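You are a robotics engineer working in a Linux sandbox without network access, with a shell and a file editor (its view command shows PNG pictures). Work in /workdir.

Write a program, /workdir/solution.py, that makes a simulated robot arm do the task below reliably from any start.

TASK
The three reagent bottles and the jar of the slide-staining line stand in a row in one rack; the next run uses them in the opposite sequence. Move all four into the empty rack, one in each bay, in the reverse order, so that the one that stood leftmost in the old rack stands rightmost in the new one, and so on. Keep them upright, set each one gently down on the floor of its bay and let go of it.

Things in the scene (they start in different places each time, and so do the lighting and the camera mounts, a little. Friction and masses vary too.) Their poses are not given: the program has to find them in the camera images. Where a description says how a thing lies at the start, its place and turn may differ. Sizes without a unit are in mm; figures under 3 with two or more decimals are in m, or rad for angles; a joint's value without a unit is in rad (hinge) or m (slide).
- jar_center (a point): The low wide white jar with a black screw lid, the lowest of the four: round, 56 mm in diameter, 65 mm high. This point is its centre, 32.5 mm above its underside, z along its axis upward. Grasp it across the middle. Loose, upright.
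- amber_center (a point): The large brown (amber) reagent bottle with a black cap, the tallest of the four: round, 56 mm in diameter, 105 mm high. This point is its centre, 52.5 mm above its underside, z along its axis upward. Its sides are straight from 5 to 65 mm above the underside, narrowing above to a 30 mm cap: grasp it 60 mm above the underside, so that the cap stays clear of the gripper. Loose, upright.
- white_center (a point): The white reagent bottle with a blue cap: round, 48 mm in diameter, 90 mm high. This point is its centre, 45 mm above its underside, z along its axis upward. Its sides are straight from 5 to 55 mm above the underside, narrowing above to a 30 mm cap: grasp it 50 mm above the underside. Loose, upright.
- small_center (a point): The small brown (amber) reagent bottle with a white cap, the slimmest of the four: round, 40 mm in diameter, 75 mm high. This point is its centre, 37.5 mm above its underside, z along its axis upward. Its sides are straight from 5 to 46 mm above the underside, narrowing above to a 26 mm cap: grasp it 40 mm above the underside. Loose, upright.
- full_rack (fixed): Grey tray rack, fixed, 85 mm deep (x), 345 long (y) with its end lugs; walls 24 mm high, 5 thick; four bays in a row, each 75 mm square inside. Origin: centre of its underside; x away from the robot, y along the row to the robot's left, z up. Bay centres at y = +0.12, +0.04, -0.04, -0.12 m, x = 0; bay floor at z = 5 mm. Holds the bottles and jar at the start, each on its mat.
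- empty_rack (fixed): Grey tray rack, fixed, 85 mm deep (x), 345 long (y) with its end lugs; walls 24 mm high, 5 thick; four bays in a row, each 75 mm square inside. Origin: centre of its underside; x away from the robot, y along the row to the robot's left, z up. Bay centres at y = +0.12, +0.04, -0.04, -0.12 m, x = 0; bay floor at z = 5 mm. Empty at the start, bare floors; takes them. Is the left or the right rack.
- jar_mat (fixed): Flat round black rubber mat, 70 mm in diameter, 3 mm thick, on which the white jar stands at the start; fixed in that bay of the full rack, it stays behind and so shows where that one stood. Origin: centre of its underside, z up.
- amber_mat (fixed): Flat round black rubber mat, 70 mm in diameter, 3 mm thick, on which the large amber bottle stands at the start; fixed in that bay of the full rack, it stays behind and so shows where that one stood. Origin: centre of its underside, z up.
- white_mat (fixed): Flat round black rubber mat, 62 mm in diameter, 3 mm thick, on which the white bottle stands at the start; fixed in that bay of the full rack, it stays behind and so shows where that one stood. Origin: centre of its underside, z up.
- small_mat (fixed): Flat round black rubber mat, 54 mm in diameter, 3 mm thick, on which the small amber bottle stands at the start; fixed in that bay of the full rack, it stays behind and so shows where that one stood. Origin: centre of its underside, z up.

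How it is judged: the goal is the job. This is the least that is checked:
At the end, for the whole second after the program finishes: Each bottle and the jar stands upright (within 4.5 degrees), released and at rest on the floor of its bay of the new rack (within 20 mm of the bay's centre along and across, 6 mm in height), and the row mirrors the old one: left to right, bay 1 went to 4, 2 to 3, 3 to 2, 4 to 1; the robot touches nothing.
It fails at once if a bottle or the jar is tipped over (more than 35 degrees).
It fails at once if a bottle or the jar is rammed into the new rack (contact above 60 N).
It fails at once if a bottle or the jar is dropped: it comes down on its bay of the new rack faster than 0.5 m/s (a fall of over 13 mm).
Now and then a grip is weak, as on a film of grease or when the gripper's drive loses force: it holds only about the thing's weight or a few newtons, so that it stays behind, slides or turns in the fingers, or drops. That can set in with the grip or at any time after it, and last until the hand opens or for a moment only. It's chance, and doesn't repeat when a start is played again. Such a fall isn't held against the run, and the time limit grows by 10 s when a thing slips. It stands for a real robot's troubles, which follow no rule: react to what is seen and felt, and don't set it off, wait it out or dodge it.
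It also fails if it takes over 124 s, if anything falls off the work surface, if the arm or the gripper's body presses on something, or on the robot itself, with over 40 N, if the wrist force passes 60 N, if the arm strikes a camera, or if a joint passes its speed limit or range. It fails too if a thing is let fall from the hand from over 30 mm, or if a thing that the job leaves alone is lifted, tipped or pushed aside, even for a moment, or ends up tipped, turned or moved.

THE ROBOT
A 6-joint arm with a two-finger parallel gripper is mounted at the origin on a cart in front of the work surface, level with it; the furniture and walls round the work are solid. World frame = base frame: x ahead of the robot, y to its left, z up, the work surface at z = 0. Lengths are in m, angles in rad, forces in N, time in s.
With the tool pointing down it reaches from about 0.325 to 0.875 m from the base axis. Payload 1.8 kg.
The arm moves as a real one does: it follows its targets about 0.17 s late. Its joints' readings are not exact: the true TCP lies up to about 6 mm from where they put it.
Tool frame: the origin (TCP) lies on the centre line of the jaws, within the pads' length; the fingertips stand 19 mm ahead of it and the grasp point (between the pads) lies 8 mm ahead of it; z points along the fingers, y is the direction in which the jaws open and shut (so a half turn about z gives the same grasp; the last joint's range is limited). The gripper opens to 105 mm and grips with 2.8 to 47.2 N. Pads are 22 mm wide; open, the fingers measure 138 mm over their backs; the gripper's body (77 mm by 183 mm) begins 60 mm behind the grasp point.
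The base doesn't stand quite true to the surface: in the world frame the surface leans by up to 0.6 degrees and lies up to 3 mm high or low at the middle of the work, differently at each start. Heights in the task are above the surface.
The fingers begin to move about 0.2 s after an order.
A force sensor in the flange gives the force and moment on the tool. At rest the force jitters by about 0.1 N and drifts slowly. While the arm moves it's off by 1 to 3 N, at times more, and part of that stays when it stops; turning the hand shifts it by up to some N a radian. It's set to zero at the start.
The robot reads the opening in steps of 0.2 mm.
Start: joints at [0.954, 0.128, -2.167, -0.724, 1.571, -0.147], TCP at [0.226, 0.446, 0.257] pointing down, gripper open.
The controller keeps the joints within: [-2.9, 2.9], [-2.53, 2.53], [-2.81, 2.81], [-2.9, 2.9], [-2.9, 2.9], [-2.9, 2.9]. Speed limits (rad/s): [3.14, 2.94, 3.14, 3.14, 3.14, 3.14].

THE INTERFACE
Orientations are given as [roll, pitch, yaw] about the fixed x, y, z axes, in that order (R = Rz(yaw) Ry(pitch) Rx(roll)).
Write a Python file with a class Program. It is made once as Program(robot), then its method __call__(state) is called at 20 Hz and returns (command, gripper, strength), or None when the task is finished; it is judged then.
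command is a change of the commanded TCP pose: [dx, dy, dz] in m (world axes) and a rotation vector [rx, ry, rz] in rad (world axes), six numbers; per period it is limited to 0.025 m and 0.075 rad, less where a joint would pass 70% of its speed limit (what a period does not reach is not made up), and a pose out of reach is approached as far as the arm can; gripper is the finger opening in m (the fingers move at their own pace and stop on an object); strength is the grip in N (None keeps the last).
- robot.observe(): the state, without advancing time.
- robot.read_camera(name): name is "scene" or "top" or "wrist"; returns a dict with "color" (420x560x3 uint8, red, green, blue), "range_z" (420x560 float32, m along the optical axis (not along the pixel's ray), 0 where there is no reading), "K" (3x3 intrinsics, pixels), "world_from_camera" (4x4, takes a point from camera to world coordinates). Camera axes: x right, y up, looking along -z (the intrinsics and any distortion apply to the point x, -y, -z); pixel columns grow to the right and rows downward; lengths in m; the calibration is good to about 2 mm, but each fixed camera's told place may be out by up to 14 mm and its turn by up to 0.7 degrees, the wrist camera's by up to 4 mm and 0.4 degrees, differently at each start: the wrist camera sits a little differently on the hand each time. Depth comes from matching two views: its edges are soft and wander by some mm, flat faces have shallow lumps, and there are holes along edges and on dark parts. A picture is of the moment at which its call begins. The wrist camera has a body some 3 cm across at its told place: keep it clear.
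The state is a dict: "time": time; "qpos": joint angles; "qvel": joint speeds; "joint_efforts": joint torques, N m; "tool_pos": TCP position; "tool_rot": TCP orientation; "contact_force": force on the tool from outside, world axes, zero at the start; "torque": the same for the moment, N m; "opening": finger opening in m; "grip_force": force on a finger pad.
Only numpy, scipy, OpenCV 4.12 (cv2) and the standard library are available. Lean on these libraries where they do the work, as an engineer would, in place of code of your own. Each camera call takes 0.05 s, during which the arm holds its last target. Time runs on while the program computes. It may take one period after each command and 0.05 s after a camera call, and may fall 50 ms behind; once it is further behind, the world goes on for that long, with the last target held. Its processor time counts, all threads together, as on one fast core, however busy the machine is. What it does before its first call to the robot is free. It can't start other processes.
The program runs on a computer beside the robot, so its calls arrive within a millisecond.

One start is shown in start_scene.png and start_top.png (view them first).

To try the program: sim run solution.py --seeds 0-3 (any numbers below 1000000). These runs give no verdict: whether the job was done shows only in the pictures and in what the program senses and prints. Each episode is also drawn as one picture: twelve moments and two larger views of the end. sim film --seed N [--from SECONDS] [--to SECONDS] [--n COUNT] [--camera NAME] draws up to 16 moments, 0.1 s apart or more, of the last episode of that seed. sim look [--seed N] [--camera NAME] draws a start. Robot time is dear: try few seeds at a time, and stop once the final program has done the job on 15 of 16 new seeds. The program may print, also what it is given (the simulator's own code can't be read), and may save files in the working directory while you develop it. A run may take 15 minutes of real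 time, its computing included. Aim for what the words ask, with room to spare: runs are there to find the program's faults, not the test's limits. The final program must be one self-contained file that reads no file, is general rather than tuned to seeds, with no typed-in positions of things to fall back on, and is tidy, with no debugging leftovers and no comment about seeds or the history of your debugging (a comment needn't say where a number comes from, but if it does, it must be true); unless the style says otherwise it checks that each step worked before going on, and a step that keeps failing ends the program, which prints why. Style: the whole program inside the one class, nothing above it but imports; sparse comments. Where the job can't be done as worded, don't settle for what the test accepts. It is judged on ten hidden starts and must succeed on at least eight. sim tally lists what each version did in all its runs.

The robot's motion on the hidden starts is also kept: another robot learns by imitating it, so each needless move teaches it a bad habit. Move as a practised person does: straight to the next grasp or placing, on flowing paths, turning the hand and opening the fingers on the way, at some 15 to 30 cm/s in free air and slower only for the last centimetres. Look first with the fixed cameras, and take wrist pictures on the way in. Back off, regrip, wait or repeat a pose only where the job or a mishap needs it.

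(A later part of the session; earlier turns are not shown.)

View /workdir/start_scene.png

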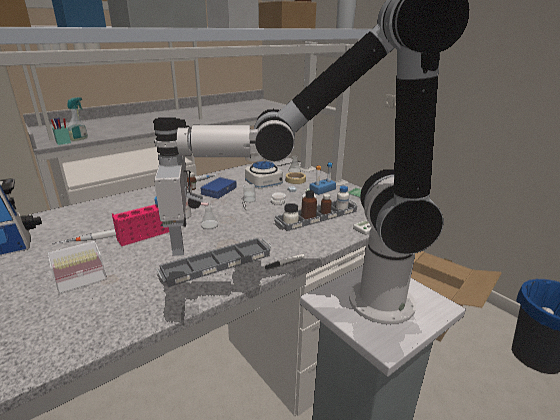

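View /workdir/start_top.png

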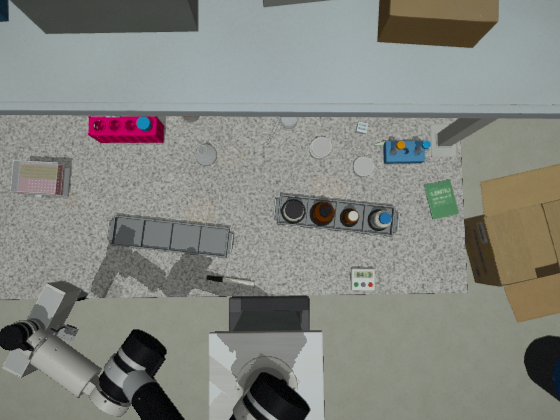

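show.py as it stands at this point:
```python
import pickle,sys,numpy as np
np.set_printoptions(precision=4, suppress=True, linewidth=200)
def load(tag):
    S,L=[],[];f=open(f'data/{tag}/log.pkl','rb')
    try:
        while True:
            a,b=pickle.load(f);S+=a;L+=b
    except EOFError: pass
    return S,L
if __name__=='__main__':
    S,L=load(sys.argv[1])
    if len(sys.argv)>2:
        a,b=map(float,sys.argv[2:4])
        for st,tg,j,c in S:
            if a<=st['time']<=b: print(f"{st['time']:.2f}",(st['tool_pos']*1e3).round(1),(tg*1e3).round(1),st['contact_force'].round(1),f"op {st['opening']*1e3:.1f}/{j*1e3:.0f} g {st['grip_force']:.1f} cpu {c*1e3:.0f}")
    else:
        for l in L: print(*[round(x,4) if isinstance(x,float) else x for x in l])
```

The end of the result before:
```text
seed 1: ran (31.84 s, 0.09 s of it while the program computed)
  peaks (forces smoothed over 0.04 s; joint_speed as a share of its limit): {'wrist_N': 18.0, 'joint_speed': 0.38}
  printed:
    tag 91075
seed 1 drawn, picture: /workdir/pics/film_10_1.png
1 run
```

```bash
cd /workdir; python3 show.py 91075; python3 show.py 91075 2.5 9.5
```

View /workdir/pics/film_10_1.png

```text
0.0 survey [0.1095 0.0739 0.0807 0.0965] [np.float64(0.6121673003802282), np.float64(0.0), np.float64(0.3135593220338983), np.float64(0.0)]
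0.1917 pick white bottle
1.9417 rack True [ 0.4403 -0.1707  0.182 ] 10 66 57 280
1.9417 rack False [ 0.448   0.2426 -0.0276] 89 92 64 270
2.5417 rack True [ 0.4401 -0.1714  0.1866] 74 77 39 280
2.5417 rack False [ 0.4482  0.2416 -0.0287] 48 36 127 312
2.9917 rack True [ 0.4399 -0.1721  0.1867] 135 141 72 386
2.9917 fit white bottle 342 0.9395 4 [ 0.4614 -0.2914  0.0052] [0.0191 0.016  0.9997]
3.2917 rack True [ 0.4395 -0.1722  0.1865] 146 125 83 387
3.2917 fit white bottle 364 0.9702 4 [ 0.4612 -0.2911  0.0052] [0.0144 0.0037 0.9999]
3.4917 rack True [ 0.4397 -0.1722  0.1896] 145 138 72 391
3.4917 fit white bottle 324 0.9666 3 [ 0.4615 -0.2906  0.0053] [ 0.0054 -0.0041  1.    ]
4.1417 close white bottle [ 0.4617 -0.2908  0.0633] [ 0.4617 -0.2896  0.07  ]
4.5917 closed 0.045 [ 0.4617 -0.2908  0.0633] [ 0.4622 -0.2905  0.0649]
5.2917 fit white bottle 374 0.9736 5 [ 0.0001 -0.0008  0.0595] [-0.0041  0.0169 -0.9998]
5.8917 fit white bottle 373 0.9709 5 [ 0.0001 -0.0007  0.0595] [-0.0034  0.0175 -0.9998]
6.4917 rack False [ 0.4476  0.2415 -0.0235] 67 57 53 222
6.4917 fit white bottle 373 0.9735 4 [ 0.0002 -0.0006  0.0595] [-0.0046  0.0147 -0.9999]
6.9917 rack False [ 0.4489  0.2419 -0.0267] 85 111 62 269
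6.9917 fit white bottle 372 0.9735 4 [ 0.0001 -0.0005  0.0594] [-0.0022  0.0114 -0.9999]
7.3917 rack False [ 0.4494  0.2417 -0.029 ] 88 124 55 282
7.3917 fit white bottle 372 0.9841 4 [ 0.0001 -0.0006  0.0595] [-0.0036  0.0136 -0.9999]
7.6917 rack False [ 0.4499  0.2418 -0.0311] 71 102 82 308
7.6917 fit white bottle 370 0.976 4 [ 0.0001 -0.0007  0.0595] [-0.0018  0.0177 -0.9998]
7.9417 rack False [ 0.4502  0.2424 -0.0301] 88 108 93 373
7.9417 fit white bottle 374 0.971 4 [ 0.0002 -0.0008  0.0595] [-0.0052  0.0203 -0.9998]
8.4417 down [0.4547 0.3622 0.0611] [0.4567 0.36   0.069 ]
8.8417 open [0.4547 0.3622 0.0611] [0.456  0.3631 0.0613] [-0.6523  0.2677  8.6443]
9.1917 pick small bottle
10.4917 rack False [ 0.4492  0.242  -0.0284] 120 107 73 321
11.0917 rack True [ 0.4406 -0.1712  0.1894] 89 0 64 252
11.0917 rack False [ 0.4486  0.242  -0.03  ] 131 110 109 396
11.5917 rack True [ 0.4401 -0.1717  0.1834] 140 96 71 395
11.5917 fit small bottle 370 0.9493 6 [ 0.4503 -0.2143  0.0056] [-0.0548  0.0382  0.9978]
11.8417 rack True [ 0.44   -0.172   0.1843] 103 108 67 338
11.8417 fit small bottle 389 0.967 4 [ 0.4475 -0.2129  0.0055] [ 0.0022 -0.0153  0.9999]
12.0417 rack True [ 0.4401 -0.172   0.1848] 133 142 52 352
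12.0417 fit small bottle 303 0.9773 4 [ 0.4472 -0.213   0.0057] [ 0.0138 -0.0011  0.9999]
12.6917 close small bottle [ 0.4478 -0.213   0.0537] [ 0.4488 -0.209   0.0606]
13.1417 closed 0.039 [ 0.4478 -0.213   0.0537] [ 0.4483 -0.2127  0.0553]
13.7917 fit small bottle 170 0.84 11 [-0.0088  0.0025  0.0593] [ 0.0103 -0.0003 -0.9999]
14.8917 rack False [ 0.4484  0.2418 -0.0286] 108 96 98 346
15.2917 rack False [ 0.4489  0.2421 -0.0274] 112 133 51 311
15.6417 rack False [ 0.4494  0.2417 -0.0287] 134 169 72 389
15.8417 rack False [ 0.4494  0.2415 -0.0264] 110 147 116 395
16.3917 down [0.4482 0.2903 0.0613] [0.45   0.2883 0.0679]
17.1917 open [0.4482 0.2903 0.0613] [0.4485 0.2908 0.0558] [ 1.4808  2.3599 -0.0723]
17.7417 pick jar
18.4917 rack False [ 0.4491  0.2418 -0.0275] 151 140 57 357
19.0917 rack True [ 0.4388 -0.1715  0.1693] 39 26 92 307
19.0917 rack False [ 0.4489  0.2418 -0.0344] 116 99 86 334
19.5917 rack True [ 0.4405 -0.1713  0.1861] 87 93 51 307
19.5917 rack False [ 0.4484  0.2416 -0.0304] 59 43 68 224
19.5917 fit jar 323 0.9421 5 [ 0.4347 -0.135   0.0057] [0.006  0.0095 0.9999]
19.8417 rack True [ 0.4402 -0.1713  0.1872] 109 105 58 345
19.8417 fit jar 352 0.9692 5 [ 0.4342 -0.1338  0.0058] [0.0146 0.0038 0.9999]
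20.0417 rack True [ 0.44   -0.1719  0.1864] 103 120 82 377
20.0417 fit jar 345 0.9686 3 [ 0.4345 -0.1336  0.0059] [ 0.0037 -0.0018  1.    ]
20.6917 close jar [ 0.4346 -0.1337  0.0489] [ 0.4397 -0.1314  0.0578]
21.1417 closed 0.0547 [ 0.4346 -0.1337  0.0489] [ 0.4356 -0.1335  0.0507]
21.7917 fit jar 381 0.987 5 [0.0002 0.     0.0446] [-0.0051  0.0098 -0.9999]
22.2917 rack False [ 0.4464  0.2412 -0.0151] 76 53 138 388
22.2917 fit jar 378 0.9765 3 [0.0002 0.0001 0.0445] [-0.0037  0.0052 -1.    ]
22.6917 rack False [ 0.4483  0.242  -0.0271] 91 89 73 287
22.6917 fit jar 377 0.9738 3 [-0.0001 -0.0003  0.0445] [ 0.0018  0.0123 -0.9999]
23.0417 rack False [ 0.4489  0.2421 -0.0317] 130 138 74 351
23.0417 fit jar 381 0.9845 4 [ 0.0003 -0.0002  0.0445] [-0.0061  0.0134 -0.9999]
23.2417 rack False [ 0.4491  0.2417 -0.027 ] 159 164 39 375
23.2417 fit jar 385 0.9667 3 [ 0.0003 -0.0001  0.0446] [-0.0066  0.0091 -0.9999]
23.7917 down [0.4481 0.2014 0.047 ] [0.4471 0.198  0.0521]
24.1417 open [0.4481 0.2014 0.047 ] [0.4488 0.2017 0.0471] [-1.1768  1.0686  7.3792]
24.4917 pick amber bottle
25.1417 rack False [ 0.4491  0.2418 -0.0312] 123 121 88 365
25.6417 rack True [ 0.4398 -0.1716  0.1796] 83 54 111 376
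25.6417 rack False [ 0.4482  0.2422 -0.0274] 90 87 64 282
25.6417 fit amber bottle 393 0.9673 4 [ 0.416  -0.0543  0.0072] [ 0.0153 -0.0047  0.9999]
25.9417 rack True [ 0.4399 -0.1711  0.1823] 71 101 49 293
25.9417 rack False [ 0.4472  0.2418 -0.0207] 87 80 84 306
25.9417 fit amber bottle 350 0.9859 4 [ 0.4165 -0.0542  0.0064] [ 0.0083 -0.0011  1.    ]
26.1417 rack True [ 0.4396 -0.1711  0.1814] 87 89 52 285
26.1417 rack False [ 0.4493  0.2412 -0.0388] 51 28 77 228
26.1417 fit amber bottle 376 0.979 4 [ 0.416  -0.0543  0.0065] [0.0106 0.0057 0.9999]
26.7417 close amber bottle [ 0.4166 -0.0539  0.0745] [ 0.4212 -0.0503  0.083 ]
27.1917 closed 0.0547 [ 0.4166 -0.0539  0.0745] [ 0.4177 -0.0535  0.0763]
27.6917 rack False [ 0.4472  0.2413 -0.0232] 72 33 132 350
27.6917 fit amber bottle 375 0.9842 5 [ 0.0001 -0.0011  0.0694] [-0.0088  0.0202 -0.9998]
27.9917 rack False [ 0.4485  0.2417 -0.0319] 109 79 111 353
27.9917 fit amber bottle 399 0.9827 5 [-0.0003 -0.0014  0.0694] [-0.0034  0.0253 -0.9997]
28.2417 rack False [ 0.4489  0.2423 -0.0312] 150 134 33 328
28.2417 fit amber bottle 398 0.9777 5 [ 0.     -0.0005  0.0694] [-0.0073  0.0155 -0.9999]
28.7417 down [0.4457 0.1222 0.0721] [0.4434 0.1187 0.0774]
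29.0417 open [0.4457 0.1222 0.0721] [0.4463 0.1222 0.0726] [-0.1304  1.1885  6.2749]
2.54 [381.1 -56.6 206.3] [ 404.3 -120.7  197.6] [1.3 3.  0.1] op 78.0/78 g 0.0 cpu 15
2.64 [389.2 -81.8 203.8] [ 409.2 -131.3  196.2] [2.5 2.  0.8] op 78.0/78 g 0.0 cpu 0
2.69 [392.5 -92.6 202.3] [ 413.7 -142.3  194.9] [1.4 2.3 0.3] op 78.0/78 g 0.0 cpu 0
2.74 [ 396.7 -103.5  201.2] [ 418.  -153.5  193.5] [1.2 1.9 1.1] op 78.0/78 g 0.0 cpu 0
2.79 [ 401.5 -114.6  200.2] [ 422.2 -165.   192.2] [1.6 2.7 1.1] op 78.0/78 g 0.0 cpu 0
2.84 [ 406.2 -125.7  199. ] [ 426.1 -176.5  190.7] [2.1 2.5 0.3] op 78.0/78 g 0.0 cpu 0
2.89 [ 410.7 -136.8  197.5] [ 430.  -188.1  188.8] [1.4 3.1 0.4] op 78.0/78 g 0.0 cpu 0
2.94 [ 415.1 -148.   196. ] [ 435.7 -205.5  185.3] [1.  2.5 0.6] op 78.0/78 g 0.0 cpu 0
2.99 [ 419.3 -159.4  194.6] [ 441.2 -223.1  180.6] [ 1.   2.8 -0.2] op 78.0/78 g 0.0 cpu 14
3.09 [ 428.  -183.3  191.4] [ 444.8 -234.6  176.6] [ 2.   2.4 -0.8] op 78.0/78 g 0.0 cpu 0
3.14 [ 431.3 -193.9  189.1] [ 448.3 -245.7  171.8] [1.6 3.3 0.1] op 78.0/78 g 0.0 cpu 0
3.19 [ 435.1 -205.1  186.9] [ 451.6 -256.4  166. ] [ 2.3  2.9 -0.8] op 78.0/78 g 0.0 cpu 0
3.24 [ 439.1 -216.8  184.2] [ 456.2 -270.8  154.9] [ 1.8  3.6 -0.5] op 78.0/78 g 0.0 cpu 0
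3.29 [ 443.  -228.4  180.6] [ 459.6 -282.3  140.5] [ 2.5  3.9 -0.3] op 78.0/78 g 0.0 cpu 12
3.39 [ 450.4 -251.2  169.9] [ 461.1 -287.4  129.2] [2.5 1.5 0.3] op 78.0/78 g 0.0 cpu 0
3.44 [ 452.8 -260.1  162.9] [ 462.  -290.6  112.7] [2.  2.5 1.3] op 78.0/78 g 0.0 cpu 0
3.49 [ 455.6 -268.6  155.6] [ 462.  -290.8   99.7] [ 2.   2.2 -0.3] op 78.0/78 g 0.0 cpu 14
3.59 [ 459.7 -281.6  135.3] [ 461.9 -290.8   92.6] [ 2.2  2.1 -1.1] op 78.0/78 g 0.0 cpu 0
3.64 [ 459.8 -284.5  124. ] [ 461.8 -290.8   86.8] [ 2.8  2.3 -1.6] op 78.0/78 g 0.0 cpu 0
3.69 [ 460.  -286.2  114.2] [ 461.8 -290.8   81.9] [ 1.4  2.1 -0.8] op 78.0/78 g 0.0 cpu 0
3.74 [ 460.2 -287.2  105.5] [ 461.8 -290.8   77.8] [ 2.6  3.  -0.2] op 78.0/78 g 0.0 cpu 0
3.79 [ 460.4 -287.7   98. ] [ 461.8 -290.8   74.4] [ 2.5  3.1 -0.2] op 78.0/78 g 0.0 cpu 0
3.84 [ 460.5 -288.1   91.8] [ 461.8 -290.8   71.4] [ 1.8  3.  -0.2] op 78.0/78 g 0.0 cpu 0
3.89 [ 460.7 -288.3   86.5] [ 461.7 -290.8   69. ] [1.8 2.6 0. ] op 78.0/78 g 0.0 cpu 0
3.94 [ 460.8 -288.4   82.2] [ 461.7 -290.8   66.9] [ 1.7  2.7 -0.8] op 78.0/78 g 0.0 cpu 0
3.99 [ 460.9 -288.6   78.5] [ 461.7 -290.8   65.3] [1.3 2.9 0. ] op 78.0/78 g 0.0 cpu 0
4.04 [ 461.1 -288.8   75.1] [ 461.7 -290.8   63.7] [1.6 3.5 0. ] op 78.0/78 g 0.0 cpu 0
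4.09 [ 461.5 -289.3   72.4] [ 461.7 -290.8   63.3] [ 2.   3.2 -0.3] op 78.0/78 g 0.0 cpu 0
4.14 [ 461.7 -289.6   70. ] [ 461.7 -290.8   63.3] [2.2 3.3 0.3] op 78.0/0 g 0.0 cpu 0
4.19 [ 461.8 -289.8   67.9] [ 461.7 -290.8   63.3] [1.7 2.6 0.1] op 78.0/0 g 0.0 cpu 0
4.24 [ 461.8 -289.9   66.2] [ 461.7 -290.8   63.3] [ 2.   3.  -0.1] op 78.0/0 g 0.0 cpu 0
4.29 [ 461.7 -289.9   65.2] [ 461.7 -290.8   63.3] [ 1.9  3.1 -0. ] op 78.0/0 g 0.0 cpu 0
4.34 [ 461.8 -290.    64.8] [ 461.7 -290.8   63.3] [ 1.8  2.9 -0.1] op 78.0/0 g 0.0 cpu 0
4.39 [ 461.9 -290.2   64.7] [ 461.7 -290.8   63.3] [1.5 2.9 0.2] op 73.8/0 g 0.0 cpu 0
4.44 [ 462.1 -290.3   64.8] [ 461.7 -290.8   63.3] [1.7 2.8 0.2] op 66.1/0 g 0.0 cpu 0
4.49 [ 462.2 -290.4   64.9] [ 461.7 -290.8   63.3] [1.7 3.1 0. ] op 57.3/0 g 0.0 cpu 0
4.54 [ 462.2 -290.5   64.9] [ 461.7 -290.8   63.3] [ 1.5  2.9 -0.1] op 48.0/0 g 0.0 cpu 0
4.59 [ 462.2 -290.5   64.9] [ 461.7 -290.8   66.4] [1.1 3.6 2.7] op 45.0/0 g 30.0 cpu 0
4.64 [ 462.2 -290.5   64.9] [ 461.7 -290.8   70.7] [0.3 3.7 3.1] op 45.0/0 g 30.0 cpu 0
4.69 [ 462.2 -290.5   64.9] [ 461.7 -290.8   76.9] [0.2 3.6 2.6] op 45.0/0 g 30.0 cpu 0
4.74 [ 462.2 -290.5   65. ] [ 461.7 -290.8   84.9] [1.5 3.  0. ] op 45.0/0 g 30.0 cpu 0
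4.79 [ 461.8 -290.1   65.3] [ 461.7 -290.8   94.7] [ 1.9  2.7 -1.6] op 45.0/0 g 30.0 cpu 0
4.84 [ 461.  -289.5   67.4] [ 461.7 -290.8  106.2] [ 2.2  2.9 -2.8] op 45.0/0 g 30.0 cpu 0
4.89 [ 460.7 -289.3   72.7] [ 461.7 -290.8  118.7] [ 2.1  2.9 -2.9] op 45.0/0 g 30.0 cpu 0
4.94 [ 460.8 -289.4   80.6] [ 461.7 -290.8  131.2] [ 2.5  2.7 -2. ] op 45.0/0 g 30.0 cpu 0
4.99 [ 460.7 -289.3   90. ] [ 461.7 -290.7  143.7] [ 1.4  2.5 -1.9] op 45.0/0 g 30.0 cpu 0
5.04 [ 461.1 -289.5  101.1] [ 461.7 -289.5  156.1] [ 1.2  3.2 -1.8] op 45.0/0 g 30.0 cpu 0
5.09 [ 461.5 -289.9  113.4] [ 461.6 -285.5  167.9] [ 1.6  3.  -1.4] op 45.0/0 g 30.0 cpu 0
5.14 [ 461.8 -290.2  126. ] [ 461.5 -278.7  178.3] [ 2.5  2.3 -1.2] op 45.0/0 g 30.0 cpu 0
5.19 [ 461.8 -290.2  138.8] [ 461.4 -269.4  186.6] [ 2.3  2.4 -0.5] op 45.0/0 g 30.0 cpu 0
5.24 [ 461.1 -289.6  151.2] [ 461.1 -252.8  195.2] [ 2.2  3.2 -2.2] op 45.0/0 g 30.0 cpu 0
5.29 [ 460.2 -287.3  163. ] [ 461.1 -234.8  200.7] [ 0.8  0.7 -1.3] op 45.0/0 g 30.0 cpu 12
5.39 [ 462.6 -276.   186.1] [ 461.1 -222.4  202.9] [ 1.4  2.2 -1. ] op 45.0/0 g 30.0 cpu 0
5.44 [ 463.8 -268.3  194.7] [ 461.  -210.   204.3] [2.6 1.5 0. ] op 45.0/0 g 30.0 cpu 0
5.49 [ 463.9 -257.8  199.8] [ 460.9 -197.5  204.9] [ 2.3  2.1 -0.9] op 45.0/0 g 30.0 cpu 0
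5.54 [ 463.8 -245.9  203.3] [ 460.7 -185.1  204.9] [ 2.8  2.4 -0.3] op 45.0/0 g 30.0 cpu 0
5.59 [ 463.8 -233.5  205.8] [ 460.6 -172.6  204.4] [ 2.1  3.3 -1.5] op 45.0/0 g 30.0 cpu 0
5.64 [ 463.9 -221.   207.5] [ 460.4 -160.1  203.6] [ 2.8  2.9 -1.5] op 45.0/0 g 30.0 cpu 0
5.69 [ 463.9 -208.4  208.3] [ 460.2 -147.7  202.5] [ 1.7  2.1 -1.5] op 45.0/0 g 30.0 cpu 0
5.74 [ 463.4 -195.5  207.9] [ 460.  -135.2  201.5] [ 1.6  3.2 -1.2] op 45.0/0 g 30.0 cpu 0
5.79 [ 462.6 -182.4  206.6] [ 459.9 -122.8  200.5] [ 1.6  2.9 -2.1] op 45.0/0 g 30.0 cpu 0
5.84 [ 462.2 -169.6  205.4] [ 459.6 -104.1  198.9] [ 2.2  2.5 -1.3] op 45.0/0 g 30.0 cpu 0
5.89 [ 462.2 -157.1  204.6] [459.2 -85.4 197. ] [ 1.5  2.4 -2.1] op 45.0/0 g 30.0 cpu 13
5.99 [ 462.2 -131.1  202.3] [459.  -73.  195.7] [ 0.6  2.6 -1.5] op 45.0/0 g 30.0 cpu 0
6.04 [ 462.2 -119.6  201.4] [458.8 -60.5 194.5] [ 2.   1.5 -0.9] op 45.0/0 g 30.0 cpu 0
6.09 [ 462.3 -107.6  200.4] [458.6 -48.1 193.4] [ 2.   2.7 -1.3] op 45.0/0 g 30.0 cpu 0
6.14 [462.3 -95.1 199.2] [458.4 -35.6 192.2] [ 2.1  2.9 -1.1] op 45.0/0 g 30.0 cpu 0
6.19 [462.2 -82.4 197.9] [458.2 -23.2 191.1] [ 1.9  3.4 -1.5] op 45.0/0 g 30.0 cpu 0
6.24 [462.2 -69.7 196.7] [458.  -10.7 190. ] [ 1.6  3.  -0.7] op 45.0/0 g 30.0 cpu 0
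6.29 [462.1 -57.1 195.5] [457.8   1.8 188.9] [ 2.3  2.3 -1.6] op 45.0/0 g 30.0 cpu 0
6.34 [462.2 -44.6 194.7] [457.6  14.2 187.9] [ 0.8  2.3 -2.2] op 45.0/0 g 30.0 cpu 0
6.39 [462.2 -32.  194.2] [457.4  26.7 186.8] [ 1.3  3.  -1.4] op 45.0/0 g 30.0 cpu 0
6.44 [462.4 -19.5 194. ] [457.1  45.3 185.2] [ 2.4  2.5 -1.5] op 45.0/0 g 30.0 cpu 0
6.49 [462.6  -7.  194.1] [456.8  64.  183.4] [ 1.7  1.4 -2. ] op 45.0/0 g 30.0 cpu 13
6.59 [463.   19.  193.4] [456.6  76.4 182.2] [ 1.5  2.8 -1.4] op 45.0/0 g 30.0 cpu 0
6.64 [462.7  30.6 192.4] [456.4  88.9 181. ] [ 1.5  1.4 -1. ] op 45.0/0 g 30.0 cpu 0
6.69 [462.1  42.7 190.8] [456.2 101.3 179.9] [1.1 1.  0. ] op 45.0/0 g 30.0 cpu 0
6.74 [461.   55.3 188.8] [455.9 113.8 178.8] [ 1.8  1.  -0.3] op 45.0/0 g 30.0 cpu 0
6.79 [459.3  68.  186.3] [455.7 126.2 177.7] [ 1.5  2.1 -2.2] op 45.0/0 g 30.0 cpu 0
6.84 [457.6  80.6 183.8] [455.5 138.7 176.6] [ 1.1  2.6 -3.2] op 45.0/0 g 30.0 cpu 0
6.89 [457.1  93.1 182.2] [455.3 151.2 175.5] [ 1.5  1.2 -1.9] op 45.0/0 g 30.0 cpu 1
6.94 [457.1 105.5 181.1] [455.  169.8 173.9] [ 1.2  2.6 -1.1] op 45.0/0 g 30.0 cpu 0
6.99 [457.2 118.  180.1] [454.9 188.3 172. ] [ 1.6  1.6 -1.7] op 45.0/0 g 30.0 cpu 16
7.09 [457.2 143.8 178. ] [454.8 200.6 170.8] [ 1.6  3.  -1.3] op 45.0/0 g 30.0 cpu 1
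7.14 [457.  155.2 176.8] [454.7 213.  169.6] [ 1.4  2.4 -1.4] op 45.0/0 g 30.0 cpu 0
7.19 [457.2 167.1 176. ] [454.6 225.4 168.5] [ 0.9  2.  -1.7] op 45.0/0 g 30.0 cpu 0
7.24 [457.6 179.6 175.2] [454.4 237.8 167.3] [ 1.4  1.2 -2.3] op 45.0/0 g 30.0 cpu 0
7.29 [458.  192.2 174.5] [454.3 250.2 165.9] [ 1.6  0.5 -1.6] op 45.0/0 g 30.0 cpu 0
7.34 [458.5 204.8 173.7] [454.  268.7 163. ] [ 0.7  1.6 -1.4] op 45.0/0 g 30.0 cpu 0
7.39 [459.  217.4 173. ] [454.  286.9 158.8] [ 1.   0.7 -1.7] op 45.0/0 g 30.0 cpu 13
7.49 [459.6 243.5 170.8] [454.  298.9 155.3] [ 1.8  2.2 -0.4] op 45.0/0 g 30.0 cpu 0
7.54 [459.3 254.8 168.8] [453.9 310.6 151. ] [ 0.6  1.2 -1.2] op 45.0/0 g 30.0 cpu 1
7.59 [459.4 266.6 166.9] [453.8 321.9 145.7] [ 1.   1.3 -1.6] op 45.0/0 g 30.0 cpu 0
7.64 [459.7 278.9 164.5] [453.7 337.6 135.5] [ 0.8  1.3 -0.5] op 45.0/0 g 30.0 cpu 0
7.69 [459.6 290.9 160.9] [453.8 350.6 122.1] [ 1.2  0.8 -0.8] op 45.0/0 g 30.0 cpu 12
7.79 [458.3 314.2 149.2] [453.9 356.2 112.3] [ 0.7  1.7 -0.5] op 45.0/0 g 30.0 cpu 0
7.84 [457.9 323.9 142.8] [454.  359.4 103.4] [ 0.5  2.8 -0.7] op 45.0/0 g 30.0 cpu 0
7.89 [458.3 333.2 136.1] [454.1 361.3  92.2] [ 1.5  2.3 -1. ] op 45.0/0 g 30.0 cpu 0
7.94 [458.6 341.3 128. ] [454.3 361.8  83.4] [2.3 2.2 0.4] op 45.0/0 g 30.0 cpu 11
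8.04 [458.1 351.3 108.6] [454.4 361.9  78.6] [ 0.8  2.6 -2.2] op 45.0/0 g 30.0 cpu 0
8.09 [457.3 353.5  99.8] [454.5 362.   74.7] [ 1.1  2.2 -1.8] op 45.0/0 g 30.0 cpu 0
8.14 [457.3 354.9  92.9] [454.5 362.   71.4] [ 1.7  2.3 -1.2] op 45.0/0 g 30.0 cpu 0
8.19 [457.5 355.9  87.2] [454.6 362.1  68.6] [ 1.4  2.8 -2. ] op 45.0/0 g 30.0 cpu 0
8.24 [457.8 356.5  82.3] [454.6 362.1  66.3] [ 1.1  2.  -1.8] op 45.0/0 g 30.0 cpu 0
8.29 [457.8 357.3  78.3] [454.6 362.1  64.3] [ 1.   1.9 -0.8] op 45.0/0 g 30.0 cpu 1
8.34 [457.6 358.3  74.8] [454.6 362.1  62.7] [ 1.9  1.3 -1.5] op 45.0/0 g 30.0 cpu 0
8.39 [457.2 359.2  71.7] [454.7 362.1  61.1] [ 1.6  1.7 -1.2] op 45.0/0 g 30.0 cpu 0
8.44 [456.7 360.   69. ] [454.7 362.1  60.6] [ 1.2  2.1 -1.7] op 45.0/0 g 30.0 cpu 0
8.49 [456.3 360.8  66.8] [454.7 362.1  60.1] [ 2.   2.1 -1.6] op 45.0/0 g 30.0 cpu 0
8.54 [455.9 361.3  64.9] [454.7 362.1  59.6] [ 1.3  2.2 -1.6] op 45.0/0 g 30.0 cpu 0
8.59 [455.6 361.7  63.5] [454.7 362.1  59.1] [ 1.5  2.  -1.5] op 45.0/0 g 30.0 cpu 0
8.64 [455.4 362.   62.4] [454.7 362.1  58.6] [ 1.2  1.9 -1.2] op 45.0/0 g 30.0 cpu 0
8.69 [455.2 362.2  61.7] [454.7 362.1  58.1] [ 1.3  1.7 -1.4] op 45.0/0 g 30.0 cpu 0
8.74 [455.4 362.5  61.4] [454.7 362.1  57.6] [0.6 1.7 2. ] op 45.0/0 g 30.0 cpu 0
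8.79 [455.6 362.8  61.3] [454.7 362.1  57.1] [0.1 1.1 5.3] op 45.0/0 g 30.1 cpu 0
8.84 [456.  363.1  61.3] [454.7 362.1  57.1] [-0.7  0.3  8.6] op 45.0/78 g 30.1 cpu 0
8.89 [456.3 363.4  61.3] [454.7 362.1  57.1] [-1.3 -0.3 11. ] op 45.0/78 g 30.2 cpu 0
8.94 [456.6 363.6  61.3] [454.7 362.1  57.1] [-2.2 -0.2 13.1] op 45.0/78 g 30.2 cpu 0
8.99 [456.8 363.8  61.3] [454.7 362.1  57.1] [-2.   0.1 13.9] op 45.0/78 g 30.3 cpu 0
9.04 [456.9 363.8  61.3] [454.7 362.1  57.1] [-2.2 -0.2 14.1] op 45.0/78 g 30.3 cpu 0
9.09 [456.7 363.7  60.7] [454.7 362.1  57.1] [ 0.9  1.7 -0.5] op 49.0/78 g 0.0 cpu 0
9.14 [456.5 363.6  60.2] [454.7 362.1  57.1] [ 1.2  1.8 -0.4] op 56.9/78 g 0.0 cpu 0
9.19 [456.3 363.5  59.7] [454.7 362.1  60. ] [1.4 1.6 0.1] op 65.7/78 g 0.0 cpu 1
9.24 [456.3 363.4  59.4] [454.7 362.1  64.3] [1.5 2.  0.2] op 73.4/78 g 0.0 cpu 0
9.29 [456.3 363.4  59.5] [454.7 362.1  70.5] [1.4 2.6 0.7] op 76.4/78 g 0.0 cpu 0
9.34 [456.1 363.4  59.3] [454.7 362.1  78.4] [1.7 2.  0.9] op 77.4/78 g 0.0 cpu 0
9.39 [455.1 362.7  58.9] [454.7 362.1  88. ] [ 1.3  1.9 -1.1] op 77.8/78 g 0.0 cpu 0
9.44 [454.4 362.3  61.1] [454.7 362.1  99.5] [ 1.2  1.8 -1. ] op 78.0/78 g 0.0 cpu 0
9.49 [454.4 362.3  66.6] [454.7 362.  111.9] [ 1.3  2.4 -1.8] op 78.0/78 g 0.0 cpu 0
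```

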